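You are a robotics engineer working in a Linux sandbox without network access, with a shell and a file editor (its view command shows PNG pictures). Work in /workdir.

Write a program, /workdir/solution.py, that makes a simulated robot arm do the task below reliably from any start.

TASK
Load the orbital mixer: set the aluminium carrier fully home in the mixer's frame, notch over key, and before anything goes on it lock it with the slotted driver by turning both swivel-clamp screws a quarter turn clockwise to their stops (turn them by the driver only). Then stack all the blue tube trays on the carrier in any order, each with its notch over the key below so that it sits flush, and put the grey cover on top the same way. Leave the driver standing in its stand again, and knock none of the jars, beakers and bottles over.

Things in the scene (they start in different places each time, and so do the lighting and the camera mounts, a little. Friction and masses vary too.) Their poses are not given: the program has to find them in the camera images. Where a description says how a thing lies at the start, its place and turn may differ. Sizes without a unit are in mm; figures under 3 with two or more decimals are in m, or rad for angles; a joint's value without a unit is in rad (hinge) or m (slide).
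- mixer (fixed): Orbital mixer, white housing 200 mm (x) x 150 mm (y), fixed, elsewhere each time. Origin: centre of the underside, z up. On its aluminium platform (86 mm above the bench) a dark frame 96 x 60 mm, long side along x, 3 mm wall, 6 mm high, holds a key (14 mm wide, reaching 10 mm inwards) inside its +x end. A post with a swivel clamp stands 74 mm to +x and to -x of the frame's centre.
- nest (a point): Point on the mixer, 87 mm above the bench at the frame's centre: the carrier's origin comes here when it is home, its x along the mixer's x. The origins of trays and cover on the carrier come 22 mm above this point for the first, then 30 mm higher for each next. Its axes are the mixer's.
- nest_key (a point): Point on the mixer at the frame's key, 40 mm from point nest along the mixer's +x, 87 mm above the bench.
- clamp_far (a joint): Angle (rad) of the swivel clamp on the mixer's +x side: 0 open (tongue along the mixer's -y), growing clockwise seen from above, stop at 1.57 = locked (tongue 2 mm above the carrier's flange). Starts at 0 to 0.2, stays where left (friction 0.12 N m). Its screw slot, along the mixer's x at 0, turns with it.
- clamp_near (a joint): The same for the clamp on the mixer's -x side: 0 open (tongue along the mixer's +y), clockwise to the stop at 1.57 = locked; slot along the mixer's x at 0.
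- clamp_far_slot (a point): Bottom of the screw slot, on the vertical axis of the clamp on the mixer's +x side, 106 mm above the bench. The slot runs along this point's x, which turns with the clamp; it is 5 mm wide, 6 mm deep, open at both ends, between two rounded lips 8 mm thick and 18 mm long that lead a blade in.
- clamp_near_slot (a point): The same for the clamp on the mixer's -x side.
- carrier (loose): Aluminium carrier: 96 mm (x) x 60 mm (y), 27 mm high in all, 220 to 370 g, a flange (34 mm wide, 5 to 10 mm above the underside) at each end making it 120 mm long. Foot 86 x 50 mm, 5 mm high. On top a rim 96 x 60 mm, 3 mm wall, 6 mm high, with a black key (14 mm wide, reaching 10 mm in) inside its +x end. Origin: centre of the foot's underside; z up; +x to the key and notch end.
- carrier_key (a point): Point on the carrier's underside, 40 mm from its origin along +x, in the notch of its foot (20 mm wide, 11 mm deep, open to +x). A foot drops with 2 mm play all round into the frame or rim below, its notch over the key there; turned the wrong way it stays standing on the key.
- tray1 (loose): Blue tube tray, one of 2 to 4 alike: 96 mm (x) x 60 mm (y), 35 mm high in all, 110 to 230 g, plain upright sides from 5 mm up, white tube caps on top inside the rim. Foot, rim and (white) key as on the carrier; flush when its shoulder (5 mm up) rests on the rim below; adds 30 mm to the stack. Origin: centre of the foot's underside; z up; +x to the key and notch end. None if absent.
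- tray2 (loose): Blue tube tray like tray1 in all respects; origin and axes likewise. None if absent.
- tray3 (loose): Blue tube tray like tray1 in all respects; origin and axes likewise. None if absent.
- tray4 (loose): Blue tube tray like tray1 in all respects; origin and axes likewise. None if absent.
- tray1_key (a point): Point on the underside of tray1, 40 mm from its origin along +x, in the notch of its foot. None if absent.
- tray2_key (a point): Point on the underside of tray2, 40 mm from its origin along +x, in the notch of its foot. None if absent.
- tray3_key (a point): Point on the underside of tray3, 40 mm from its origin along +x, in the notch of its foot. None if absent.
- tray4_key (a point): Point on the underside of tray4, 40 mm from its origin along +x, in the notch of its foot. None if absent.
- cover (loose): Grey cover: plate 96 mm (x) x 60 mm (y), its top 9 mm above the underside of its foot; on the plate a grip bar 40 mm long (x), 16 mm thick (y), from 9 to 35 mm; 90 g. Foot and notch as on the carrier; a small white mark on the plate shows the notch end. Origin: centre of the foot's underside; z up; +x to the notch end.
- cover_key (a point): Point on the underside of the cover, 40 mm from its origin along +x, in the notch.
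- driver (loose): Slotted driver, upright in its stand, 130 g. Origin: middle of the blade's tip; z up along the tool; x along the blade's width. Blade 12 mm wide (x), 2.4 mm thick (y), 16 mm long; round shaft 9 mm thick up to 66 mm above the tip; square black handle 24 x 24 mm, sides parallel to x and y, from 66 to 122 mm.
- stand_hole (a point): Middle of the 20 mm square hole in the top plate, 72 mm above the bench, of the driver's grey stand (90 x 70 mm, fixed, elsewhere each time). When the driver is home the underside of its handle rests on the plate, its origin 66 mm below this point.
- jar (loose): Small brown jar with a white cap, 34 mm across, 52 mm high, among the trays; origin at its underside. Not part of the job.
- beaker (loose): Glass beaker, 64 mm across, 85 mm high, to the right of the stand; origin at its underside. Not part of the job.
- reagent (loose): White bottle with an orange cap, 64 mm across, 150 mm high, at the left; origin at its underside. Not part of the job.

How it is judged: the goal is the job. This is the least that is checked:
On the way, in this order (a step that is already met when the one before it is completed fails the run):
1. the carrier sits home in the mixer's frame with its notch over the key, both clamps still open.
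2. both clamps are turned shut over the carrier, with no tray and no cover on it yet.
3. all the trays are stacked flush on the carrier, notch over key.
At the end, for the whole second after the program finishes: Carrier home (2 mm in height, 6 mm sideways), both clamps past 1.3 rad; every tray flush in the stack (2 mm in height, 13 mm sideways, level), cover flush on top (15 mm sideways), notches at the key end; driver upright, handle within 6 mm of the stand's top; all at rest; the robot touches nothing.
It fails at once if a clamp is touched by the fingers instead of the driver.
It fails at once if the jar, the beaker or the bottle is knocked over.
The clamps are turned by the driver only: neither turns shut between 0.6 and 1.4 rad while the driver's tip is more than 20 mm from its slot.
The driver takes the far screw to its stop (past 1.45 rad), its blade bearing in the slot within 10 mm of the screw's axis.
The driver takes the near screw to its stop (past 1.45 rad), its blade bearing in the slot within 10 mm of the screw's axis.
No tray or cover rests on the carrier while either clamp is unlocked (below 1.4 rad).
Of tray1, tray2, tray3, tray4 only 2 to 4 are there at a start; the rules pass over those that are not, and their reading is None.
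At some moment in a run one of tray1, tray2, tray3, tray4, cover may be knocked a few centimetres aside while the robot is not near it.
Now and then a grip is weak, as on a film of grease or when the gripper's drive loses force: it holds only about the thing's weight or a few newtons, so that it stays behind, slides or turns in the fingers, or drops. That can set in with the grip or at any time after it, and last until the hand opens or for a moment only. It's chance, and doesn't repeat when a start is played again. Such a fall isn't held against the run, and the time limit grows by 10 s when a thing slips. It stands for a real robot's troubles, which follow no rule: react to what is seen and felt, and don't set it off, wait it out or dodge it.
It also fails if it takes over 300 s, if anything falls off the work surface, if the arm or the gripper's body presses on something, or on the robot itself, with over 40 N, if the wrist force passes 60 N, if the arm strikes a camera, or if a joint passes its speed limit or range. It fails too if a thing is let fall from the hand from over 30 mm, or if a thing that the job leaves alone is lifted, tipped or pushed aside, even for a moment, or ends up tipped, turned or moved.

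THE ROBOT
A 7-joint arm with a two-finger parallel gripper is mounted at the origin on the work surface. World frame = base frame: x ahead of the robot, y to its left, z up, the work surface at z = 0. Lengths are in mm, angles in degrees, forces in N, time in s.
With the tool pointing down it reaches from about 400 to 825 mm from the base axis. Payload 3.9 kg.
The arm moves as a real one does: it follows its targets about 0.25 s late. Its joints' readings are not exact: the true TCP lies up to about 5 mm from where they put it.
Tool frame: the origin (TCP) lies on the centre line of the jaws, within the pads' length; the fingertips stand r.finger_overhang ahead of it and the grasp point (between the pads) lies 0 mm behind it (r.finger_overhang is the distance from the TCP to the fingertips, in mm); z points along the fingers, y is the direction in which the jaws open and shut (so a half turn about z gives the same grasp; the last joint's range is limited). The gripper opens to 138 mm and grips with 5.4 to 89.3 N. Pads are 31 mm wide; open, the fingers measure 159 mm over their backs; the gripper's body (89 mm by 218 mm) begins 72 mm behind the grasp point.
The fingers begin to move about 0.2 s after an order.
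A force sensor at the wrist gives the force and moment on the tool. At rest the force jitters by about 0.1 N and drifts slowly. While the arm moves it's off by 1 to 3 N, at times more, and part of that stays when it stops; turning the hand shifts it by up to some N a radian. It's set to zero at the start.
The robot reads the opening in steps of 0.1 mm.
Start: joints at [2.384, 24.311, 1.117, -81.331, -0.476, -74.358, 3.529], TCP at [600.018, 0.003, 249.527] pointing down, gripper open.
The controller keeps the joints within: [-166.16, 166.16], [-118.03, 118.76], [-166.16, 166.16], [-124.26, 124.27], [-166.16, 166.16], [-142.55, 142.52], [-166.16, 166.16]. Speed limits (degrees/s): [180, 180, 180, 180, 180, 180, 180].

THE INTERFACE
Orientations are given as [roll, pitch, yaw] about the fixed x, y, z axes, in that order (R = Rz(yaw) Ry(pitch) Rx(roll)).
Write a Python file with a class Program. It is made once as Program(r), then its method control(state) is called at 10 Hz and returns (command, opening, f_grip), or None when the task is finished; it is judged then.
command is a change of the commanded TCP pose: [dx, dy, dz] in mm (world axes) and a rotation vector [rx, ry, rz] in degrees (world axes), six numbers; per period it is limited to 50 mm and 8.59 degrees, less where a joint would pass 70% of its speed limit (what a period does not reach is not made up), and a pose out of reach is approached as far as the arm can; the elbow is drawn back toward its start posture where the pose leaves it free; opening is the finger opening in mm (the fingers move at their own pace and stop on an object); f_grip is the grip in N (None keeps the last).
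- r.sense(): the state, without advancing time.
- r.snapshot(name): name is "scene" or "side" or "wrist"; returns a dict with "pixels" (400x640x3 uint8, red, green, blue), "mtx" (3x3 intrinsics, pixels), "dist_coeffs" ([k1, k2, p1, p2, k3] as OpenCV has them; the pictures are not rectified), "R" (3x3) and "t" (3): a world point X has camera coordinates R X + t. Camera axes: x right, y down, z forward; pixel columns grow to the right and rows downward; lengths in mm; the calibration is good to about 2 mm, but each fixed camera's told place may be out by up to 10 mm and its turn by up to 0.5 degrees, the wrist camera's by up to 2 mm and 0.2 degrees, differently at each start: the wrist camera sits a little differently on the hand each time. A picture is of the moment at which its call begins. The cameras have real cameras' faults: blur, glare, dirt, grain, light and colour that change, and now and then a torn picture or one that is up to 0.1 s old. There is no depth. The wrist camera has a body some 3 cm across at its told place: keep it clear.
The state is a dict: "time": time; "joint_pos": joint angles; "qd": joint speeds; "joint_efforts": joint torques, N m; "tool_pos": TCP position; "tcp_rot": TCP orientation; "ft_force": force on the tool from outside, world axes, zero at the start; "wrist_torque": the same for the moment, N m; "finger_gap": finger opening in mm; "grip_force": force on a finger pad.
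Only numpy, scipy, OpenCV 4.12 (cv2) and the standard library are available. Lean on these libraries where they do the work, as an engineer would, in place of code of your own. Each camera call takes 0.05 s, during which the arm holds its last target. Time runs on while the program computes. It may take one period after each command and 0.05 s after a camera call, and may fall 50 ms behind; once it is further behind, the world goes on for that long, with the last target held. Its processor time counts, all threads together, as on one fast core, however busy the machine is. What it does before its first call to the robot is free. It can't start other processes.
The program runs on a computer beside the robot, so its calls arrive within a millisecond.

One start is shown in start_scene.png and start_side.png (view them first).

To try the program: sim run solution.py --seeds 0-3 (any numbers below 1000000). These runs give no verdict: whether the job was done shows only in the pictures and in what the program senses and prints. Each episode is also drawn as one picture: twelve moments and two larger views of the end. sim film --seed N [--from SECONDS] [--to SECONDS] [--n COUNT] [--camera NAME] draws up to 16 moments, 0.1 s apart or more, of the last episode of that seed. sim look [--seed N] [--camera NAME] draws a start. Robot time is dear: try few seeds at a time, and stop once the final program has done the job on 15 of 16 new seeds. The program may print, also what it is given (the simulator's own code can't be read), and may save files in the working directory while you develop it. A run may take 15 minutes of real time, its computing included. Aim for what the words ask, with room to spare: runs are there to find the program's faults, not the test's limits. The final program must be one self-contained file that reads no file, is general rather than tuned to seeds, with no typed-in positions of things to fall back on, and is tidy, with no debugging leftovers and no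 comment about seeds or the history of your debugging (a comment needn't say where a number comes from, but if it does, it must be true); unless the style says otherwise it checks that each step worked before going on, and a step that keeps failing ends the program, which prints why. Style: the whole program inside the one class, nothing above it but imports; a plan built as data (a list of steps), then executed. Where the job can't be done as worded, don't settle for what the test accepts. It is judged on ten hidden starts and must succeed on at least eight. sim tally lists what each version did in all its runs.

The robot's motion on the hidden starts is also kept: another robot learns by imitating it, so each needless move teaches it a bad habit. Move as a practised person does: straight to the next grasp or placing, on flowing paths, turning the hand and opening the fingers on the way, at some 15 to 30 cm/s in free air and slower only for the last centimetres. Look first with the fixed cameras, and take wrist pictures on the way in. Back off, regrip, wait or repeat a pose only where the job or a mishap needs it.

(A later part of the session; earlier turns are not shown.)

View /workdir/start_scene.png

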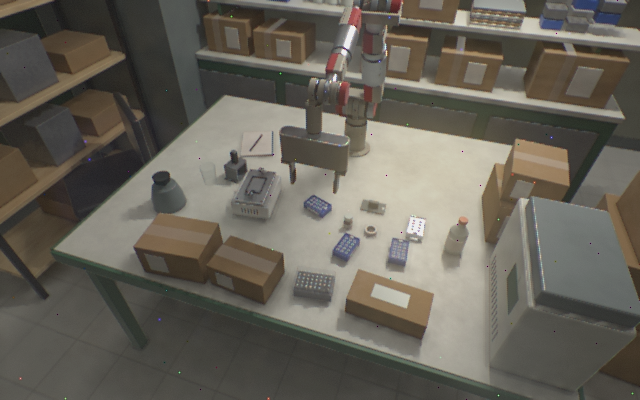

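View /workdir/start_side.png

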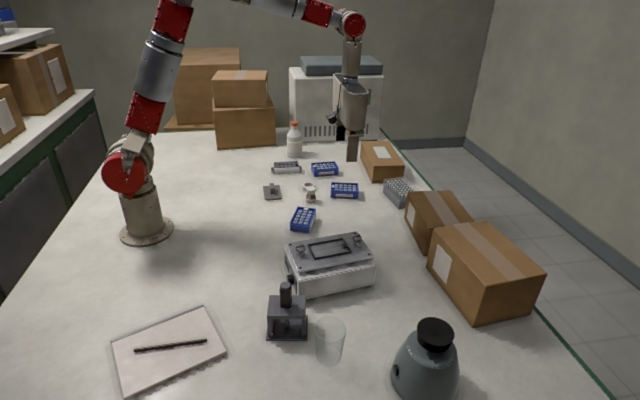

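```bash
cd /workdir; cat > solution.py <<'E'
from types import SimpleNamespace

import cv2
import numpy as np
from numpy.lib.stride_tricks import sliding_window_view
from scipy.ndimage import maximum_filter
from scipy.spatial.transform import Rotation


class Program:
    """Loads the orbital mixer: carrier, both clamps, every tray, cover.

    The fixed cameras find things roughly; the wrist camera fits edge models to them on the way in and
    watches what is held. Steps are generators that yield once per control period, and motion is a sum
    of overlapping strokes. A pose is a 4x4 matrix or its coordinates (x, y, z, yaw, pitch, roll), in mm
    and degrees. The "hand" frame is the tool frame turned over, so that its z points up like a part's.
    """

    class Setback(Exception):
        """A step did not work; it may be tried again."""

    # Visible outlines in each thing's frame: (shape, x, y, size x, size y, top z, bottom z, shade, weight).
    # Shade is +1 if brighter inside, -1 if darker, 0 if either. A "hole" is a box with walls facing inwards.
    PLATFORM = [("box", 0, 0, 192.8, 109.2, 86, 82, 0, 1)] + [
        ("disc", 88 * i, 46.8 * j, 6.4, 6.4, 86.6, 86.6, -1, 0.3) for i in (-1, 1) for j in (-1, 1)]
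    OUTLINES = {
        "tray": [("box", 0, 0, 96, 60, 35, 5, -1, 1), ("box", 40, 0, 10, 14.4, 35, 35, 1, 0.7)] + [
            ("disc", 15.5 * i - 3.5, 16.5 * j, size, size, 32, 32, shade, 0.05)
            for i in range(-2, 3) for j in (-1, 0, 1) for size, shade in ((11.6, 1), (5.7, -1))],
        "carrier": [("box", 0, 0, 96, 60, 27, 5, 0, 1), ("box", 40.3, 0, 8.6, 13.8, 25, 21, -1, 0.5)] + [
            ("disc", 16 * i - 26, 12 * j, 10, 10, 21, 21, -1, 0.2) for i in range(4) for j in (-1, 1)],
        "cover": [("box", 0, 0, 96, 60, 9, 5, -1, 1), ("box", 37, 0, 10.3, 14.3, 9.3, 9.3, 1, 0.6),
                  ("box", 0, 0, 38, 14, 35, 35, 0, 0.3)],
        "mixer": PLATFORM + [("box", 0, 0, 96, 60, 92, 86, -1, 1), ("hole", 0, 0, 90, 54, 92, 86, 1, 1),
                             ("box", 40, 0, 10, 14, 92, 86, -1, 0.5)],
        "platform": PLATFORM,
        "slot": [("box", 0, 0, 21, 5, 0.5, 0.5, -1, 1)],
        "stand": [("box", 0, 0, 80, 60, 72, 2, -1, 1), ("box", 0, 0, 80, 60, 72, 72, 0, 1),
                  ("box", 0, 0, 24, 24, 126, 74, -1, 0.3)],
        "driver": [("box", 0, 0, 23, 23, 119, 119, -1, 1), ("disc", 0, 0, 20.2, 20.2, 124.5, 124.5, 1, 1)],
        "jar": [("disc", 0, 0, 32, 32, 52, 52, 0, 1), ("disc", 0, 0, 33, 33, 52, 2, 0, 0.5)],
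        "roll": [("disc", 0, 0, 47, 47, 19, 19, 1, 1), ("disc", 0, 0, 32, 32, 19, 19, -1, 1)],
        "bottle": [("disc", 0, 0, 32, 32, 150, 132, 1, 1)],
    }
    # Bulk to keep clear of: (centre x, size x, size y, height); a size y of 0 makes it round.
    SOLIDS = {
        "tray": [(0, 96, 60, 35)], "carrier": [(0, 96, 60, 27), (0, 120, 34, 10)],
        "cover": [(0, 96, 60, 9), (0, 40, 16, 35)], "stand": [(0, 90, 70, 72)], "driver": [(0, 24, 24, 125)],
        "mixer": [(0, 200, 150, 86), (0, 96, 60, 92), (74, 26, 56, 112), (-74, 26, 56, 112)],
        "jar": [(0, 34, 0, 52)], "roll": [(0, 48, 0, 20)], "bottle": [(0, 64, 0, 150)],
    }
    # Grasps, the usual one first: (hand's yaw on the part, width between the jaws, TCP height on the part).
    GRASPS = {"tray": [(0, 60, 22), (90, 96, 27)], "carrier": [(0, 60, 20), (90, 96, 26)],
              "cover": [(0, 16, 26), (90, 40, 26)], "driver": [(0, 24, 97)]}
    RISE = {"mixer": 87, "carrier": 22, "tray": 30}  # from a thing's origin to that of the part seated on it
    CLAMPS = {"far": 74, "near": -74}
    SLOT_HEIGHT, DRIVER_HOME = 106, 6
    FINGER_BIAS = (-0.75, -0.52, 2.85)  # where the fingertips' outline fits when the camera is as told
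    START = (600.018, 0.003, 249.527, 0, 0, 0)
    SPEED, ACCELERATION, TURN_SPEED, TURN_ACCELERATION = 260, 520, 66, 150
    GRIP, JAW_ROOM, TRIES = 45, 14, 5

    def __init__(self, r):
        cv2.setNumThreads(1)
        self.r = r
        self.models = {kind: self.edge_points(outlines) for kind, outlines in self.OUTLINES.items()}
        self.bulk = {kind: self.solid_points(solids) for kind, solids in self.SOLIDS.items()}
        self.bench = np.arange(330, 770, 3.0), np.arange(-560, 600, 3.0)
        self.goal, self.sent, self.strokes = np.array(self.START), self.pose(*self.START), []
        self.opening, self.clock, self.last_period, self.last_picture = 138.0, 0.0, 0.0, -1.0
        self.things, self.stack, self.held, self.grip, self.width = [], [], None, None, 0
        self.mount, self.state, self.clutter = np.zeros(3), None, {}
        self.job = self.run()

    def control(self, state):
        self.state = state
        if next(self.job, "finished") == "finished":
            return None
        now = self.r.sense()["time"]
        self.clock += np.clip(now - self.last_period, 0.1, 0.16)
        self.last_period = now
        self.strokes = [s for s in self.strokes if s.start + s.duration > self.clock]
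        wanted = self.pose(*self.target())
        shift = wanted[:3, 3] - self.sent[:3, 3]
        turn = Rotation.from_matrix(wanted[:3, :3] @ self.sent[:3, :3].T).as_rotvec(degrees=True)
        shift *= 48 / max(np.linalg.norm(shift), 48)
        turn *= 8.5 / max(np.linalg.norm(turn), 8.5)
        self.sent[:3, 3] += shift
        self.sent[:3, :3] = Rotation.from_rotvec(turn, degrees=True).as_matrix() @ self.sent[:3, :3]
        return np.r_[shift, turn], self.opening, self.GRIP

    # ---------------------------------------------------------------- the plan

    def run(self):
        try:
            self.survey()
            plan = [(self.load, "carrier"), (self.lock, "far"), (self.lock, "near"), (self.stow, "driver")]
            plan += [(self.load, "tray")] * len(self.loose("tray"))
            plan += [(self.recount, "tray"), (self.load, "cover"), (self.leave, "mixer")]
            for step, subject in plan:
                yield from self.attempt(step, subject)
        except RuntimeError as reason:
            print(f"Stopped: {reason}")
            return
        print(f"Mixer loaded with {len(self.stack) - 3} trays.")

    def attempt(self, step, subject):
        for _ in range(self.TRIES):
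            try:
                return (yield from step(subject))
            except self.Setback as reason:
                print(f"{self.state['time']:.1f} s, {step.__name__} {subject}: {reason}")
                self.halt()
                yield
        raise RuntimeError(f"'{step.__name__} {subject}' failed {self.TRIES} times")

    def load(self, kind):
        """Fetch one part and seat it on the stack."""
        if self.held is None:
            part = min(self.loose(kind), key=lambda p: self.choose_grasp(p).cost)
            while not (yield from self.pick(part)):
                yield from self.set_aside()
        part, below = self.held, self.stack[-1]

        def seat():
            x, y, z, yaw = self.coords(below.pose)[:4]
            return self.pose(x, y, z + self.RISE[below.kind], yaw)

        yield from self.carry(seat, 11, below)
        yield from self.insert(seat, 2.6)
        yield from self.release()
        x, y, z, yaw, pitch, roll = self.coords(np.linalg.inv(seat()) @ part.pose)
        self.note("seated", kind, x, y, z, yaw, pitch, roll)
        if abs(z) > 2.6 or max(abs(x), abs(y), abs(yaw)) > 5 or max(abs(pitch), abs(roll)) > 2.5:
            raise self.Setback(f"it does not sit flush ({z:.1f} mm high)")
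        self.stack.append(part)

    def lock(self, clamp):
        """Turn one clamp's screw to its stop with the driver."""
        driver, mixer = self.only("driver"), self.stack[0]
        if self.held is None:
            yield from self.pick(driver)

        def slot():
            return mixer.pose @ self.pose(self.CLAMPS[clamp], 0, self.SLOT_HEIGHT, -mixer.turned[clamp])

        yield from self.carry(slot, 12, mixer)
        yield from self.insert(slot, 3)
        yield from self.turn_screw(clamp)

    def stow(self, kind):
        """Stand the driver in its stand."""
        driver, stand = self.only(kind), self.only("stand")
        if self.held is None:
            yield from self.pick(driver)
        yaw = self.coords(driver.pose)[3]

        def home():
            return self.pose(*stand.pose[:2, 3], stand.pose[2, 3] + self.DRIVER_HOME, yaw)

        yield from self.carry(home, 76, stand)
        self.stroke(self.up(-70), speed=110)
        yield from self.follow(guard=8)
        yield from self.insert(home, 5)
        yield from self.release()
        offset = driver.pose[:3, 3] - home()[:3, 3]
        self.note("stowed", *offset)
        if np.abs(offset).max() > 7:
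            raise self.Setback("the driver is not home")

    def recount(self, kind):
        """Make sure with the fixed cameras that no tray is left on the bench."""
        for _ in range(len(self.find_trays(self.fixed_views(1)))):
            yield from self.attempt(self.load, kind)

    def leave(self, _):
        self.stroke(self.up(60))
        yield from self.follow()
        yield from self.wait(0.3)

    def note(self, *values):
        pass

    # ---------------------------------------------------------------- handling

    def choose_grasp(self, part):
        """The clear grasp that needs least turning; `direct` says whether it also serves to seat the part."""
        x, y, z, yaw = self.coords(part.pose)[:4]
        mixer = self.stack[0].pose
        obstacles, options = self.obstacles(part), []
        for offset, width, height in self.GRASPS[part.kind]:
            for turn in (offset, offset + 180):
                final = abs(self.wrap(self.coords(mixer)[3] + turn - self.bearing(mixer[:2, 3])))
                direct = final < 160 and not (offset and part.kind == "carrier")
                near = self.goal[3] + self.wrap(yaw + turn - self.goal[3])
                for hand_yaw in (near - 360, near, near + 360):
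                    twist = abs(hand_yaw - self.bearing((x, y)))
                    if twist > 186:
                        continue
                    hand = np.array([x, y, z + height, hand_yaw, 0, 0])
                    room = self.room(hand, width + self.JAW_ROOM, obstacles)
                    onward = abs(self.reachable_yaw(self.coords(mixer)[3] + turn, mixer[:2, 3]) - hand_yaw)
                    cost = (abs(hand_yaw - self.goal[3]) + onward + 3 * max(twist - 160, 0) + 400 * bool(offset)
                            + 600 * (not direct) + 300 * max(7 - room, 0) + 0.2 * np.hypot(x, y))
                    options.append(SimpleNamespace(hand=hand, turn=turn, width=width, height=height,
                                                   room=room, direct=direct, cost=cost))
        return min(options, key=lambda option: option.cost)

    def pick(self, part):
        """Fly to a part, refining its pose on the way, and grip it. Returns whether it can be seated so."""
        grasp, part.sightings, arrived = self.choose_grasp(part), [], None
        self.route(self.hover(part, grasp))
        while True:
            if not self.rising():
                self.opening = grasp.width + self.JAW_ROOM
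            if self.watch(part):
                grasp = self.choose_grasp(part)
                self.nudge(self.hover(part, grasp), 3)
            if self.remaining([0, 1, 3]) < 0.25:
                if len(part.sightings) > 1 and self.state["time"] - part.seen < 0.6:
                    break
                arrived = arrived or self.clock
                if self.clock - arrived > 1.5:
                    self.relocate(part)
                    raise self.Setback("it is not where it was expected")
            yield
        self.note("grasp", part.kind, *grasp.hand[:4], grasp.turn, grasp.room, *self.coords(part.pose))
        if grasp.room < 1:
            raise self.Setback("there is no room to grip it")
        self.opening = grasp.width + self.JAW_ROOM
        while abs(self.state["finger_gap"] - self.opening) > 25:
            yield
        self.nudge(np.r_[grasp.hand[:2], self.goal[2], grasp.hand[3:]], 0)
        self.stroke(self.up(grasp.hand[2] - self.goal[2]), speed=170, ramp=0.6)
        yield from self.follow(guard=12, lift=40)
        yield from self.settle(3, axes=3)
        yield from self.move_jaws(0)
        self.width = self.state["finger_gap"]
        if abs(self.width - grasp.width) > 4:
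            yield from self.move_jaws(grasp.width + self.JAW_ROOM)
            raise self.Setback(f"the jaws closed to {self.width:.0f} mm")
        self.held = part
        self.grip = self.pose(0, 0, -grasp.height, -grasp.turn)
        self.grip[[0, 2], 3] = (np.linalg.inv(self.hand()) @ part.pose)[[0, 2], 3]
        part.grips, part.lost = [], 0
        self.track_held(self.wrist_view())
        part.first_grip = self.grip
        self.note("grip", self.width, *self.coords(self.grip))
        return grasp.direct

    def hover(self, part, grasp):
        """A pose above a grasp from which the part is seen well and the hand may turn freely."""
        turns = grasp.hand + np.outer(np.arange(0, 180, 30), [0, 0, 0, 1, 0, 0])
        height = max(self.floor(turns, self.obstacles(part), 25).max(), grasp.hand[2] + 65)
        return grasp.hand + self.up(height - grasp.hand[2])

    def holding(self, place, above=0.0):
        """The hand's coordinates that put the held part at a pose, or above it."""
        hand = self.coords(place @ np.linalg.inv(self.grip)) + self.up(above)
        hand[3] = self.reachable_yaw(hand[3], hand[:2])
        return hand

    def carry(self, place, above, landmark):
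        """Bring the held part to just above `place()`, watching both it and the landmark."""
        self.route(self.holding(place(), above))
        while self.strokes:
            yield
            self.watch(landmark)
            if not self.rising():
                self.nudge(self.holding(place(), above), 0.4)
        self.nudge(self.holding(place(), above), 0)

    def insert(self, place, tolerance):
        """Lower the held part by feel; if it stops too high, raise it a little and try beside that spot."""
        for offset in ((0, 0), (0, 1.6), (0, -1.6), (1.8, 0), (-1.8, 0), (1.8, 1.8), (-1.8, -1.8)):
            spot = place() @ self.pose(*offset)
            if any(offset):
                self.stroke(self.up(2.5))
                yield from self.follow()
                self.nudge(np.r_[self.holding(spot)[:2], self.goal[2], self.goal[3:]], 0)
            yield from self.settle(1.0)
            touched = yield from self.feel_down(self.holding(spot, -4)[2])
            self.track_held(self.wrist_view())
            high = self.held.pose[2, 3] - spot[2, 3]
            self.note("insert", touched, high, *(self.held.pose[:2, 3] - spot[:2, 3]), *self.coords(self.grip))
            if high < tolerance:
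                return
        raise self.Setback(f"it stands {high:.1f} mm too high")

    def release(self):
        """Let go, and measure how the part has come to rest."""
        part, self.held = self.held, None
        yield from self.move_jaws(self.width + self.JAW_ROOM)
        part.sightings = []
        tilt = 0.01 if part.kind == "driver" else 3
        for _ in range(3):
            pose, quality, _ = self.fit(self.wrist_view(), part.kind, part.pose, [3, 3, 3, 3, tilt, tilt])
            self.note("rest", quality, *self.coords(pose))
            if quality > 0.45:
                part.pose, part.sightings = pose, [(self.coords(pose)[:4], np.full(4, 0.2))]
                return
            yield
        raise self.Setback("it is not seen where it was put")

    def set_aside(self):
        """Put the held part on the nearest free spot of the bench where its usual grasp is clear."""
        part = self.held
        x, y, _, yaw = self.coords(part.pose)[:4]
        _, width, height = self.GRASPS[part.kind][0]
        obstacles, steps = self.obstacles(part), np.arange(-200, 201, 20)
        for dx, dy in sorted(((i, j) for i in steps for j in steps), key=lambda d: np.hypot(*d)):
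            spot = self.pose(x + dx, y + dy, self.bench_height(), yaw)
            usual = self.coords(spot) + self.up(height)
            if (440 < np.hypot(*usual[:2]) < 720 and usual[0] < 680
                    and self.room(usual, width + self.JAW_ROOM, obstacles) > 20
                    and self.room(self.holding(spot), self.width + self.JAW_ROOM, obstacles) > 12):
                break
        else:
            raise self.Setback("there is no free spot to regrip it")
        yield from self.carry(lambda: spot, 8, None)
        yield from self.feel_down(self.holding(spot, -6)[2])
        yield from self.release()

    def turn_screw(self, clamp):
        """Turn clockwise about the screw's axis, giving way to side forces, until the stop is felt."""
        mixer = self.stack[0]
        self.stroke(self.up(0.8))
        yield from self.wait(0.2)
        start, force, moment = self.goal[3], self.state["ft_force"], self.state["wrist_torque"][2]
        due, turned, rate = 90 - mixer.turned[clamp] + 12.5, 0, 0
        while self.state["wrist_torque"][2] - moment < 0.3 or turned < due - 20:
            side = (self.state["ft_force"] - force)[:2]
            self.goal[:2] += 0.02 * side * max(1 - 7 / max(np.linalg.norm(side), 1), 0)
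            rate = min(rate + 2, 6, max(1.0, 0.35 * (due - 4 - (start - self.goal[3]))))
            self.goal[3] -= rate
            yield
            turned = self.wrap(start - self.coords(self.hand())[3])
            self.note("turn", turned, self.state["wrist_torque"][2] - moment, *(self.state["ft_force"] - force), self.state["finger_gap"])
            if turned > due + 12:
                raise self.Setback("no stop was felt")
        self.stroke(np.array([0, 0, 0, start - turned + 9 - self.goal[3], 0, 0]))
        yield from self.wait(0.3)
        mixer.turned[clamp] = 90
        self.track_held(self.wrist_view())

    def move_jaws(self, opening):
        self.opening, start = opening, self.clock
        while self.clock - start < 2:
            gap = self.state["finger_gap"]
            yield
            still = abs(self.state["finger_gap"] - gap) < 0.25 and self.clock - start > 0.35
            if abs(self.state["finger_gap"] - opening) < 4 or still and (not opening or self.clock - start > 1):
                return

    # ---------------------------------------------------------------- motion

    def hand(self, state=None):
        state = state or self.state
        return self.pose(*state["tool_pos"], *state["tcp_rot"][::-1]) @ self.pose(roll=180)

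    def timing(self, delta, speed=None, ramp=0.0):
        """Duration and ramp time of a stroke with a trapezoid of speed."""
        duration, ramp = 0.3, max(ramp, 0.15)
        for size, top, gain in ((np.linalg.norm(delta[:3]), speed or self.SPEED, self.ACCELERATION),
                                (np.linalg.norm(delta[3:]), self.TURN_SPEED, self.TURN_ACCELERATION)):
            rising = min(top / gain, np.sqrt(size / gain))
            duration, ramp = max(duration, max(size / top, rising) + rising), max(ramp, rising)
        duration = max(duration, 2 * ramp)
        return duration, ramp

    @staticmethod
    def progress(time, duration, ramp):
        time = np.clip(time, 0, duration)
        early, late = np.minimum(time, ramp), np.maximum(time - duration + ramp, 0)
        return (time - early + (early ** 2 - late ** 2) / (2 * ramp)) / (duration - ramp)

    def stroke(self, delta, delay=0.0, speed=None, ramp=0.0):
        duration, ramp = self.timing(delta, speed, ramp)
        self.strokes.append(SimpleNamespace(start=self.clock + delay, duration=duration, ramp=ramp, delta=delta))
        self.goal = self.goal + delta

    def target(self):
        return self.goal - sum(s.delta * (1 - self.progress(self.clock - s.start, s.duration, s.ramp))
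                               for s in self.strokes)

    def remaining(self, axes):
        return max([s.start + s.duration - self.clock for s in self.strokes
                    if np.abs(s.delta[axes]).max() > 4], default=0)

    def rising(self):
        """Whether the hand is still lifting clear before it sets off sideways."""
        return any(s.start > self.clock - 0.2 and np.abs(s.delta[[0, 1, 3]]).max() > 20 for s in self.strokes)

    def nudge(self, goal, deadband):
        """Blend a correction of the goal into the motion under way."""
        delta = goal - self.goal
        if np.abs(delta).max() > max(deadband, 0.05):
            waiting = max([s.start - self.clock for s in self.strokes if s.delta[:2].any()], default=0)
            self.stroke(delta, max(waiting, 0))

    def route(self, goal):
        """Plan one arc to a goal: rise, cross and descend overlap as far as the things below allow."""
        start = self.goal
        across = (goal - start) * [1, 1, 0, 1, 1, 1]
        duration, ramp = self.timing(across)
        times = np.linspace(0, duration, 40)
        floor = self.floor(start + np.outer(self.progress(times, duration, ramp), across),
                           self.obstacles(self.held), 12)
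        if np.abs(across).max() < 3:
            floor[:] = 0
        top = max(floor.max(), start[2], goal[2])

        def leg(height, floor):
            """The gentlest climb from a height to the top that hardly holds up the crossing."""
            choices = []
            for speed in (60, 90, 130, 180, 240):
                span, rise = self.timing(self.up(top - height), speed)
                grid = np.linspace(0, span, 30)
                reached = np.interp(floor, height + (top - height + 1e-6) * self.progress(grid, span, rise), grid)
                wait = max((reached - times).max(), 0)
                choices.append((max(wait, span - 0.6 * duration), wait, speed, span))
            return next(c[1:] for c in choices if c[0] < min(choices)[0] + 0.1)

        wait, speed, span = leg(start[2], floor)
        self.stroke(self.up(top - start[2]), speed=speed)
        self.stroke(across, wait)
        after, speed, span = leg(goal[2], floor[::-1])
        self.stroke(self.up(goal[2] - top), max(wait + duration + after - span, wait), speed)

    def halt(self):
        """Drop the planned motion and stay where the last command leads."""
        self.goal, self.strokes = self.target(), []

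    def wait(self, seconds):
        end = self.clock + seconds
        while self.clock < end - 0.01:
            yield

    def follow(self, guard=np.inf, lift=15):
        """Run the strokes out; back off if the hand is pushed up with more than `guard` newtons."""
        rest = self.state["ft_force"][2]
        while self.strokes:
            yield
            if self.state["ft_force"][2] - rest > guard:
                self.halt()
                self.goal[2] = self.state["tool_pos"][2] + 3
                self.stroke(self.up(lift))
                yield from self.follow()
                raise self.Setback("the hand met something on the way down")

    def settle(self, tolerance, axes=2):
        """Wait for the lagging arm; what it still lacks after a second was cut from the commands."""
        for period in range(1, 40):
            error = (self.state["tool_pos"] - self.goal[:3])[:axes]
            if np.linalg.norm(error) < tolerance and abs(self.wrap(self.coords(self.hand())[3] - self.goal[3])) < 2:
                return
            if period % 12 == 0 and not self.strokes:
                self.sent = self.hand()
            yield
        raise self.Setback("the arm does not reach its goal")

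    def feel_down(self, lowest):
        """Creep down to a height at most; on contact stay there and return True."""
        rest = self.state["ft_force"][2]
        while self.state["tool_pos"][2] > lowest + 0.5:
            self.goal[2] = max(self.goal[2] - 1.6, lowest)
            yield
            self.note("feel", self.state["tool_pos"][2], self.goal[2], *self.state["ft_force"])
            if self.state["ft_force"][2] - rest > 4.5:
                self.halt()
                self.goal[2] = self.state["tool_pos"][2] + 0.2
                yield
                return True
        return False

    # ---------------------------------------------------------------- clearance

    @staticmethod
    def solid_points(solids):
        """Points (x, y, height) that cover the tops of solids."""
        points = []
        for x, sx, sy, height in solids:
            u, v = (g.ravel() for g in np.meshgrid(*(np.linspace(-1, 1, int(s / 11) + 2) for s in (sx, sy or sx))))
            if not sy:
                u, v = np.array([u, v]) * np.maximum(np.abs(u), np.abs(v)) / np.maximum(np.hypot(u, v), 1e-6)
            points.append(np.c_[x + u * sx / 2, v * (sy or sx) / 2, np.full(len(u), height)])
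        return np.vstack(points)

    def obstacles(self, apart_from):
        return np.vstack([self.apply(t.pose, self.bulk[t.kind]) for t in self.things if t is not apart_from])

    def hand_shapes(self, gap):
        """Fingers, body and load as rectangles in the hand frame: (x, y, half size x, half size y, underside)."""
        shapes = [(0, 0, 44.5, 109, 72)]
        shapes += [(0, side * (gap / 2 + 5.5), 15.5, 5.5, -self.r.finger_overhang) for side in (-1, 1)]
        if self.held is not None:
            points = self.apply(self.grip, self.bulk[self.held.kind] * (1, 1, 0))
            low, high = points.min(0), points.max(0)
            shapes.append((*(low + high)[:2] / 2, *(high - low)[:2] / 2, low[2]))
        return shapes

    @staticmethod
    def distances(hands, shape, points):
        """Level distances from a rectangle of the hand, in each of several poses, to points."""
        local = (points[:, 0] + 1j * points[:, 1] - hands[:, :1] - 1j * hands[:, 1:2])
        local = local * np.exp(-1j * np.radians(hands[:, 3:4])) - complex(*shape[:2])
        return np.hypot(np.maximum(np.abs(local.real) - shape[2], 0), np.maximum(np.abs(local.imag) - shape[3], 0))

    def floor(self, hands, points, margin):
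        """The lowest safe TCP height for each of several hand poses."""
        gap = self.width if self.held is not None else max(self.opening, 74)
        return np.max([np.where(self.distances(hands, shape, points) < margin, points[:, 2], 3).max(1) + 16 - shape[4]
                       for shape in self.hand_shapes(gap)], axis=0)

    def room(self, hand, gap, points):
        """The level clearance of the hand in one pose."""
        return min(np.where(points[:, 2] > hand[2] + shape[4] - 3, self.distances(hand[None], shape, points), 99).min()
                   for shape in self.hand_shapes(gap))

    # ---------------------------------------------------------------- keeping track of things

    def add(self, kind, pose):
        self.things.append(SimpleNamespace(kind=kind, pose=pose, sightings=[], seen=-np.inf, tried=-np.inf))
        return self.things[-1]

    def loose(self, kind):
        return [t for t in self.things if t.kind == kind and not any(t is s for s in self.stack)]

    def only(self, kind):
        return next(t for t in self.things if t.kind == kind)

    def bench_height(self):
        """The bench's height as the arm's readings have it."""
        return self.stack[0].pose[2, 3]

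    def survey(self):
        """Calibrate the wrist camera on the fingertips and find everything with the fixed cameras."""
        gap = self.state["finger_gap"]
        self.models["fingers"] = self.edge_points(
            [("box", 0, side * (gap / 2 + 5.5), 31, 11, 90, -self.r.finger_overhang, -1, 1) for side in (-1, 1)])
        offsets = []
        for _ in range(3):
            view = self.wrist_view(masked=False)
            pose = self.fit(view, "fingers", view.hand, [2, 2, 2, 0.01, 0.01, 0.01], (7, 4, 2))[0]
            offsets.append((np.linalg.inv(view.hand) @ pose)[:3, 3] - self.FINGER_BIAS)
        self.mount = np.clip(np.median(offsets, axis=0), -2.5, 2.5)
        self.note("mount", *self.mount)

        views = self.fixed_views(3)
        self.stack.append(self.add("mixer", self.best_spot(self.bench_scores(views, "mixer"))[0]))
        self.stack[0].turned = dict.fromkeys(self.CLAMPS, 5.7)
        if not self.find_trays(views):
            raise RuntimeError("no trays are seen")
        for kind in ("stand", "bottle"):
            self.add(kind, self.best_spot(self.bench_scores(views, kind))[0])
        x, y, _, yaw = self.coords(self.only("stand").pose)[:4]
        self.add("driver", self.pose(x, y, self.DRIVER_HOME, self.wrap(yaw, 180)))
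        scores = {kind: self.bench_scores(views, kind) for kind in ("carrier", "cover")}
        pairs = []
        for first, second in (("carrier", "cover"), ("cover", "carrier")):
            pose, score = self.best_spot(scores[first])
            other, more = self.best_spot(scores[second], [pose])
            pairs.append((score + more, {first: pose, second: other}))
        for kind, pose in max(pairs, key=lambda pair: pair[0])[1].items():
            self.add(kind, pose)
        for kind in ("roll", "jar"):
            self.clutter[kind] = [self.bench_scores(views, kind)]
            self.add(kind, self.best_spot(self.clutter[kind][0], apart=50)[0])
        for t in self.things:
            self.note("found", t.kind, *self.coords(t.pose)[:4])

    def yaws(self, kind, step):
        symmetry = {"stand": 180, "driver": 90, "jar": step, "roll": step, "bottle": step}
        return np.arange(0, symmetry.get(kind, 360), step)

    def bench_scores(self, views, kind):
        """Best score and yaw for each spot of the bench, allowing for the cameras' disagreement."""
        yaws = self.yaws(kind, 10)
        scores = [self.scores(view, kind, *self.bench, 0, yaws) for view in views]
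        total = np.mean([s + maximum_filter(s, (1, 5, 5)) for s in scores], axis=0) / 2
        return total.max(0), yaws[total.argmax(0)]

    def best_spot(self, scores, avoid=(), apart=70, ignore=None):
        """The best-scoring pose within reach that is not taken by a known thing, and its score."""
        x, y = np.meshgrid(*self.bench, indexing="ij")
        free = (np.hypot(x, y) > 380) & (np.hypot(x, y) < 830)
        taken = [(t.pose, apart + 60 * (t.kind == "mixer")) for t in self.things if t is not ignore]
        for pose, distance in taken + [(pose, apart) for pose in avoid]:
            free &= np.hypot(x - pose[0, 3], y - pose[1, 3]) > distance
        best = np.unravel_index(np.where(free, scores[0], -9).argmax(), x.shape)
        return self.pose(x[best], y[best], 0, scores[1][best]), scores[0][best]

    def blueness(self, views):
        """How blue the bench is around each spot, in the view that shows it bluest."""
        plans = [(view, self.plan_pixels(view, *self.bench, 25)) for view in views]
        return np.max([cv2.blur(-self.sample(self.tint(view), pixels) * self.sample(view.clear, pixels), (15, 15))
                       for view, pixels in plans], axis=0)

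    def find_trays(self, views):
        """Add the trays that lie on the bench and are not known yet."""
        blue, found = self.blueness(views), []
        self.note("blue", self.best_spot((blue, 0 * blue))[1])
        if self.best_spot((blue, 0 * blue))[1] > 0.12:
            score, yaw = self.bench_scores(views, "tray")
            while sum(t.kind == "tray" for t in self.things) < 4:
                pose, best = self.best_spot((np.where(blue > 0.12, score + blue / 2, -1), yaw), apart=75)
                self.note("tray", best, *pose[:2, 3])
                if best < 0.2:
                    break
                found.append(self.add("tray", pose))
        return found

    def relocate(self, part):
        """Look for a missing part all over the bench."""
        views = self.fixed_views(3)
        score, yaw = self.bench_scores(views, part.kind)
        if part.kind == "tray":
            score = score + self.blueness(views)
        part.pose = self.best_spot((score, yaw), [part.pose], 45, part)[0]

    def watch(self, focus):
        """Take a wrist picture if one is due and learn from it. Returns whether the focus was seen."""
        if self.state["time"] - self.last_picture < 0.22:
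            return False
        view = self.wrist_view()
        if self.held is not None:
            self.track_held(view)
            self.hide(view, self.held)
        if focus is not None and focus.kind == "driver":
            self.sight(view, self.only("stand"))
        seen = focus is not None and self.sight(view, focus)
        if len(self.stack) > 1 and focus is not self.stack[0]:
            self.sight(view, self.stack[0])
        others = [t for t in self.things if t is not focus and t is not self.held and len(t.sightings) < 2
                  and t.kind in ("tray", "cover", "mixer", "stand", "bottle") and t.seen < view.time
                  and self.visible(view, t.kind, t.pose) > 0.7]
        if others:
            self.sight(view, min(others, key=lambda t: t.tried))
        if len(self.stack) == 1:
            self.place_clutter(view)
        return seen

    def place_clutter(self, view):
        """Pool the pictures taken in passing to place the jar and the tape roll."""
        kind = min(self.clutter, key=lambda k: len(self.clutter[k]))
        self.clutter[kind].append((self.scores(view, kind, *self.bench, 2, [0])[0], 0))
        pooled = sum(np.maximum(score, 0) ** 2 for score, _ in self.clutter[kind])
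        thing = self.only(kind)
        thing.pose = self.best_spot((pooled, 0 * pooled), apart=45, ignore=thing)[0]

    def sight(self, view, thing):
        """Measure a resting thing in a wrist picture and merge that with its earlier sightings."""
        kind = "platform" if thing.kind == "mixer" and len(self.stack) > 1 else thing.kind
        fixed = thing.kind in ("mixer", "stand") or any(thing is s for s in self.stack)
        if self.visible(view, kind, thing.pose) < (0.4 if thing.kind == "mixer" else 0.65):
            return False
        thing.tried = view.time
        x, y, z, yaw = self.coords(thing.pose)[:4]
        depth = 4 if kind in ("mixer", "platform", "tray", "carrier") else 0.2
        slack = [4, 4, depth, 4, 0.01, 0.01]
        if kind == "driver":
            stand = self.only("stand")
            if not stand.sightings:
                return False
            x, y, z = stand.pose[:3, 3] + (0, 0, self.DRIVER_HOME)
        elif not np.isfinite(thing.seen):
            z = self.bench_height()
        quality, needed = 0, 0.35 if kind in ("stand", "bottle") else 0.5
        if np.isfinite(thing.seen) and kind != "driver":
            pose, quality, spread = self.fit(view, kind, self.pose(x, y, z, yaw), slack)
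        if quality < needed + 0.12 and not (fixed and len(thing.sightings) > 2) and kind != "platform":
            guess = self.search(view, thing, x, y, z)
            pose, quality, spread = self.fit(view, kind, guess, slack)
        elif not quality:
            return False
        self.note("sight", kind, quality, view.speed, *self.coords(pose)[:4], *spread[:4])
        if quality < needed:
            return False
        coords = self.coords(pose)[:4]
        period = 180 if kind == "stand" else 360
        coords[3] = self.wrap(coords[3], 90) if kind == "driver" else coords[3]
        distance = np.linalg.norm(view.eye - self.apply(pose, self.models[kind][:, :3]).mean(0))
        error = np.hypot(2 * spread[:4], 0.2 * (distance / 200) ** 2 + 0.008 * view.speed)
        thing.sightings = (thing.sightings + [(coords, error)])[-40 if fixed else -5:]
        values, errors = (np.array(column) for column in zip(*thing.sightings))
        values[:, 3] = coords[3] + self.wrap(values[:, 3] - coords[3], period)
        thing.pose = self.pose(*np.quantile(values, 0.5, axis=0, weights=errors ** -2, method="inverted_cdf"))
        thing.seen = view.time
        return True

    def search(self, view, thing, x, y, z):
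        """The best upright pose of a thing near a place, away from others of its kind."""
        steps = np.arange(-6, 7, 1.0) if thing.kind == "driver" else np.arange(-50, 51, 2.5)
        xs, ys, yaws = x + steps, y + steps, self.yaws(thing.kind, 7.5)
        scores = self.scores(view, thing.kind, xs, ys, z, yaws)
        for other in self.loose(thing.kind):
            if other is not thing:
                scores[:, np.hypot(xs[:, None] - other.pose[0, 3], ys - other.pose[1, 3]) < 45] = -1
        k, i, j = np.unravel_index(scores.argmax(), scores.shape)
        return self.pose(xs[i], ys[j], z, yaws[k])

    def track_held(self, view):
        """Follow the held part's place between the pads, where it can slide and pitch."""
        part = self.held
        if self.state["finger_gap"] < self.width - 5:
            self.held = None
            raise self.Setback("it slipped out of the fingers")
        slack = np.abs(self.grip[:3, :3].T)
        slack = np.r_[slack @ (3, 0.5, 3), (slack @ (0.01, 3, 0.5))[::-1]]
        pose, quality, _ = self.fit(view, part.kind, view.hand @ self.grip, slack)
        grip = np.linalg.inv(view.hand) @ pose
        self.note("held", quality, *self.coords(grip), self.state["finger_gap"], self.state["grip_force"])
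        if quality > 0.45:
            turn = 90 * np.rint(self.coords(self.grip)[3] / 90)
            level = self.pose(*self.grip[:3, 3], turn)
            tilt = self.coords(grip @ self.pose(yaw=-turn))[4]
            if abs(tilt) < 2 or part.kind == "driver":
                pose, quality, _ = self.fit(view, part.kind, view.hand @ level, np.r_[slack[:4], 0.01, 0.01])
                grip = np.linalg.inv(view.hand) @ pose
            self.grip = grip
        part.pose = view.hand @ self.grip

    # ---------------------------------------------------------------- pictures

    def view(self, shot, pixels):
        camera = np.eye(4)
        camera[:3, :3], camera[:3, 3] = shot["R"], shot["t"]
        rgb = pixels.astype(np.float32)
        grey = cv2.GaussianBlur(rgb[..., 0] + rgb[..., 1], (0, 0), 0.7)
        return SimpleNamespace(rgb=rgb, grey=grey, camera=camera, eye=np.linalg.inv(camera)[:3, 3],
                               mtx=np.array(shot["mtx"]), lens=np.array(shot["dist_coeffs"]),
                               clear=np.pad(np.ones(np.subtract(grey.shape, 8), np.uint8), 4))

    def fixed_views(self, count):
        views = []
        for name in ("scene", "side"):
            shots = [self.r.snapshot(name) for _ in range(count)]
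            views.append(self.view(shots[0], np.median([shot["pixels"] for shot in shots], axis=0)))
            for part in self.stack[1:]:
                self.hide(views[-1], part)
        return views

    def wrist_view(self, masked=True):
        """A wrist picture with its camera pose corrected and the gripper masked out."""
        before, self.state = self.state, self.r.sense()
        shot = self.r.snapshot("wrist")
        view = self.view(shot, shot["pixels"])
        view.hand, view.time = self.hand(), self.state["time"]
        view.speed = 8 * np.abs(self.state["qd"][:6]).max() + 2 * abs(self.state["qd"][6])
        correction = view.hand[:3, :3] @ self.mount
        view.camera, view.eye = view.camera @ self.pose(*correction), view.eye - correction
        view.clear[311:] = 0
        if masked:
            for side in (-1, 1):
                y = side * (self.state["finger_gap"] / 2 + np.array([-0.5, 11.5]))
                self.mask(view, self.apply(view.hand, self.corners((-16, 16), y, (-12, 72))), 2)
                self.mask(view, self.apply(view.hand, self.corners((-16, 18), (y[0], side * 110), (62, 72))), 2)
        self.last_picture = view.time
        return view

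    @staticmethod
    def corners(xs, ys, zs):
        return np.array([(x, y, z) for x in xs for y in ys for z in zs], float)

    def mask(self, view, points, border):
        hull = cv2.convexHull(np.rint(self.project(view, points)).astype(np.int32))
        cv2.fillConvexPoly(view.clear, hull, 0)
        cv2.polylines(view.clear, [hull], True, 0, 2 * border + 1)

    def hide(self, view, part):
        bulk = self.bulk[part.kind]
        self.mask(view, self.apply(part.pose, np.vstack([bulk, bulk * (1, 1, 0)])), 4)

    def project(self, view, points):
        """Pixels of world points; far quicker on large grids than cv2.projectPoints, which adds derivatives."""
        p = self.apply(view.camera, points)
        x, y = (np.clip(p[..., i] / np.maximum(p[..., 2], 1), -1.3, 1.3) for i in (0, 1))
        k1, k2, p1, p2, k3 = view.lens
        r2 = x * x + y * y
        gain = 1 + r2 * (k1 + r2 * (k2 + r2 * k3))
        bent = np.stack([x * gain + 2 * p1 * x * y + p2 * (r2 + 2 * x * x),
                         y * gain + 2 * p2 * x * y + p1 * (r2 + 2 * y * y)], -1)
        return bent * np.diag(view.mtx)[:2] + view.mtx[:2, 2]

    def plan_pixels(self, view, xs, ys, z):
        return self.project(view, np.stack(np.broadcast_arrays(xs[:, None], ys[None, :], z), -1))

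    @staticmethod
    def sample(image, pixels):
        return cv2.remap(image, pixels.astype(np.float32), None, cv2.INTER_LINEAR, borderMode=cv2.BORDER_REPLICATE)

    def tint(self, view):
        """Orange (+) against blue (-), relative to the bench's colour."""
        bench = self.plan_pixels(view, self.bench[0][::8], self.bench[1][::8], 0)
        white = np.median(self.sample(view.rgb, bench)[self.sample(view.clear, bench) > 0], axis=0) + 1
        red, _, blue = cv2.split(cv2.GaussianBlur(view.rgb, (0, 0), 0.8) / white)
        return (red - blue) / (red + blue + 0.3)

    def image(self, view, kind):
        """The picture in which a kind's edges are sought: the bottle is known by its orange cap."""
        return 100 + 60 * np.maximum(self.tint(view), 0.1) if kind == "bottle" else view.grey

    # ---------------------------------------------------------------- edge models

    @staticmethod
    def edge_points(outlines):
        """Sample outlines into rows of (x, y, top z, bottom z, normal x, normal y, shade, weight, size)."""
        rows = []
        for shape, x, y, sx, sy, top, bottom, shade, weight in outlines:
            if shape == "disc":
                angles = np.linspace(0, 2 * np.pi, 8 if sx < 15 else 24, endpoint=False)
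                normals = np.c_[np.cos(angles), np.sin(angles)]
                points = normals * sx / 2
            else:
                points, normals = [], []
                for normal in np.array([(1, 0), (0, 1), (-1, 0), (0, -1)]):
                    along = normal[::-1] * (sx, sy)
                    count = 12 if np.abs(along).max() > 45 else 5
                    points += [normal * (sx, sy) / 2 + u * along for u in np.linspace(-0.36, 0.36, count)]
                    normals += [normal] * count
            sign = -1 if shape == "hole" else 1
            rows += [(x + p[0], y + p[1], top, bottom, *(sign * n), sign * shade, weight / len(points), sx)
                     for p, n in zip(points, normals)]
        return np.array(rows, float)

    def silhouette(self, model, pose, eye):
        """World points and normals of a model's edges; a wall that faces the camera shows its lower edge."""
        normals = model[:, 4:6] @ pose[:3, :2].T
        top, bottom = self.apply(pose, model[:, :3]), self.apply(pose, model[:, [0, 1, 3]])
        facing = ((eye - top) * normals).sum(1) > 0
        return np.where(facing[:, None], bottom, top), normals

    def visible(self, view, kind, pose):
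        model = self.models[kind]
        pixels = self.project(view, self.silhouette(model, pose, view.eye)[0])
        return np.average(self.sample(view.clear, pixels[None])[0], weights=model[:, 7])

    def scores(self, view, kind, xs, ys, z, yaws):
        """How well the picture's edge directions match an upright model, for each yaw, x and y."""
        model, image, step = self.models[kind], self.image(view, kind), xs[1] - xs[0]
        model = model[model[:, 8] > 7]
        pad = int(np.hypot(*model[:, :2].T).max() / step) + 2
        wide = [grid[0] + step * np.arange(-pad, len(grid) + pad) for grid in (xs, ys)]
        levels, angles, maps = np.unique(model[:, 2:4]), np.arange(8, dtype=np.float32) * np.float32(np.pi / 8), []
        for level in levels:
            pixels = self.plan_pixels(view, *wide, z + level)
            plan = self.sample(image, pixels)
            gx, gy = cv2.Sobel(plan, -1, 0, 1) / 8, cv2.Sobel(plan, -1, 1, 0) / 8
            size = np.hypot(gx, gy) + 1e-3
            strength = size / np.hypot(size, 0.03 * plan + 2) * self.sample(view.clear, pixels)
            cosines = [(gx * np.cos(a) + gy * np.sin(a)) / size for a in angles]
            signed = [cv2.GaussianBlur(c * c * c * strength, (3, 3), 0.7) for c in cosines]
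            either = [cv2.GaussianBlur((1.5 * c * c - 0.75) * strength, (3, 3), 0.7) for c in cosines]
            maps.append(signed + [-m for m in signed] + either)
        windows = sliding_window_view(np.array(maps), (len(xs), len(ys)), axis=(2, 3))
        centre, weights = np.array([xs.mean(), ys.mean(), z]), (model[:, 7] / model[:, 7].sum()).astype(np.float32)
        result = []
        for yaw in yaws:
            points, normals = self.silhouette(model, self.pose(*centre, yaw), view.eye)
            points -= centre
            direction = np.rint(np.arctan2(normals[:, 1], normals[:, 0]) / angles[1]).astype(int)
            channel = np.where(model[:, 6] == 0, 16 + direction % 8, (direction + 8 * (model[:, 6] > 0)) % 16)
            i, j = np.rint(points[:, :2] / step).astype(int).T + pad
            result.append(np.tensordot(weights, windows[np.abs(points[:, 2:] - levels).argmin(1), channel, i, j], 1))
        return np.array(result)

    def fit(self, view, kind, pose, slack, reaches=(5, 3, 2)):
        """Fit a model's edges to a picture from a pose that is good to `slack` in its own six coordinates.

        Returns the pose, the share of the visible edges that were found on it, and its standard errors."""
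        model, image, shift, prior = self.models[kind], self.image(view, kind), np.zeros(6), 1 / np.square(slack)
        for reach in reaches:
            points, normals = self.silhouette(model, pose, view.eye)
            pixels = self.project(view, points)
            along = self.project(view, points + np.cross(pose[:3, 2], normals)) - pixels
            along /= np.linalg.norm(along, axis=1, keepdims=True) + 1e-9
            across = along[:, ::-1] * (1, -1)
            across *= np.sign(((self.project(view, points + normals) - pixels) * across).sum(1))[:, None]

            # Find the nearest strong edge of the right shade across each model point.
            offsets = np.arange(-reach - 1, reach + 1.1, 0.5)
            lines = pixels[:, None] + offsets[:, None] * across[:, None]
            profile = sum(self.sample(image, lines + k * along[:, None]) for k in (-0.7, 0.7)) / 2
            slope, offsets, rows = profile[:, 2:] - profile[:, :-2], offsets[2:-2], np.arange(len(model))
            slope = np.where(model[:, 6:7] == 0, np.abs(slope), -model[:, 6:7] * slope)
            peaks = (slope[:, 1:-1] >= slope[:, :-2]) & (slope[:, 1:-1] > slope[:, 2:])
            best = (slope[:, 1:-1] * peaks * np.exp(-(offsets / reach) ** 2)).argmax(1)
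            a, b, c = (slope[rows, best + k] for k in range(3))
            contrast, clear = b / (profile.mean(1) + 30), self.sample(view.clear, pixels[None])[0] > 0
            usable = peaks[rows, best] & (contrast > 0.015) & clear
            found = np.where(usable, offsets[best] + 0.25 * (a - c) / np.minimum(a - 2 * b + c, -1e-3), 0)

            # Move the pose onto those edges by reweighted least squares.
            moves = [*pose[:3, :3].T] + [np.radians(np.cross(pose[:3, k], points - pose[:3, 3])) for k in (2, 1, 0)]
            jacobian = np.stack([((self.project(view, points + m) - pixels) * across).sum(1) for m in moves], 1)
            change = np.zeros(6)
            for scale in (reach, reach / 2, reach / 3, reach / 3):
                weight = 4 * usable * np.clip(contrast / 0.08, 0, 1)
                weighted = jacobian.T * weight / (1 + ((found - jacobian @ change) / scale) ** 2) ** 2
                normal = weighted @ jacobian + np.diag(prior)
                change = np.linalg.solve(normal, weighted @ found - prior * shift)
            shift += change
            pose = pose @ self.pose(*change)
        hits = usable & (np.abs(found - jacobian @ change) < 0.9)
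        self.dbg = pixels, across, found, usable, found - jacobian @ change
        return pose, model[hits, 7].sum() / (model[clear, 7].sum() + 1e-6), np.sqrt(np.diag(np.linalg.inv(normal)))

    # ---------------------------------------------------------------- geometry

    @staticmethod
    def pose(x=0.0, y=0.0, z=0.0, yaw=0.0, pitch=0.0, roll=0.0):
        matrix = np.eye(4)
        matrix[:3, :3] = Rotation.from_euler("xyz", [roll, pitch, yaw], degrees=True).as_matrix()
        matrix[:3, 3] = x, y, z
        return matrix

    @staticmethod
    def coords(matrix):
        return np.r_[matrix[:3, 3], Rotation.from_matrix(matrix[:3, :3]).as_euler("xyz", degrees=True)[::-1]]

    @staticmethod
    def apply(matrix, points):
        return points @ matrix[:3, :3].T + matrix[:3, 3]

    @staticmethod
    def up(height):
        return np.array([0, 0, height, 0, 0, 0], float)

    @staticmethod
    def wrap(angle, period=360):
        return (angle + period / 2) % period - period / 2

    @staticmethod
    def bearing(point):
        return np.degrees(np.arctan2(point[1], point[0]))

    def reachable_yaw(self, yaw, point):
        """The turn of the hand, equal to a yaw, that the last joint can make at a point."""
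        return self.bearing(point) + self.wrap(yaw - self.bearing(point))
E
cat > dev/off.py <<'E'
import sys,pickle,time,glob,numpy as np,cv2
sys.path.insert(0,'.'); from solution import Program
np.set_printoptions(precision=2,suppress=True,linewidth=200)
class R:
    finger_overhang=11.
    def __init__(s,d): s.d=d; s.n={}
    def sense(s): return s.d['state']
    def snapshot(s,n): s.n[n]=s.n.get(n,-1)+1; return s.d[n][s.n[n]%3]
ims=[]
COL=dict(carrier=(255,0,0),cover=(0,255,0),mixer=(255,255,0),stand=(255,0,255),tray=(0,255,255),driver=(0,0,0),jar=(255,128,0),roll=(255,255,255),bottle=(0,0,255))
for f in sys.argv[1:]:
    d=pickle.load(open(f,'rb')); p=Program(R(d)); p.state=d['state']; N=[]
    p.note=lambda *a: N.append(a); t=time.process_time(); p.survey(); t=time.process_time()-t
    g=p.choose_grasp(p.only('carrier'))
    print(f,round(t,1),[round(float(n[1]),2) for n in N if n[0] in('blue','tray')],'carrier',p.coords(p.only('carrier').pose)[:4],'bottle',p.only('bottle').pose[:2,3],g.turn,round(g.room))
    v=p.fixed_views(3)[0]; xs,ys=p.bench
    im=cv2.resize(p.sample(v.rgb,p.plan_pixels(v,xs,ys,25.)).astype(np.uint8),None,fx=1.65,fy=1.65)
    for th in p.things:
        c=lambda q:(int((q[1]-ys[0])*.55),int((q[0]-xs[0])*.55)); cv2.circle(im,c(th.pose[:2,3]),5,COL[th.kind],2); cv2.line(im,c(th.pose[:2,3]),c(p.apply(th.pose,np.array([30.,0,0]))),COL[th.kind],1)
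    im=im[::-1,::-1].copy(); cv2.putText(im,f[5:],(5,15),0,.5,(255,0,0)); ims.append(im)
while len(ims)%3: ims.append(ims[0]*0)
cv2.imwrite('pics/z.png',np.vstack([np.hstack(ims[3*k:3*k+3]) for k in range(len(ims)//3)])[...,::-1])
E
OMP_NUM_THREADS=1 python3 dev/off.py data/s{0..15}.pkl
```

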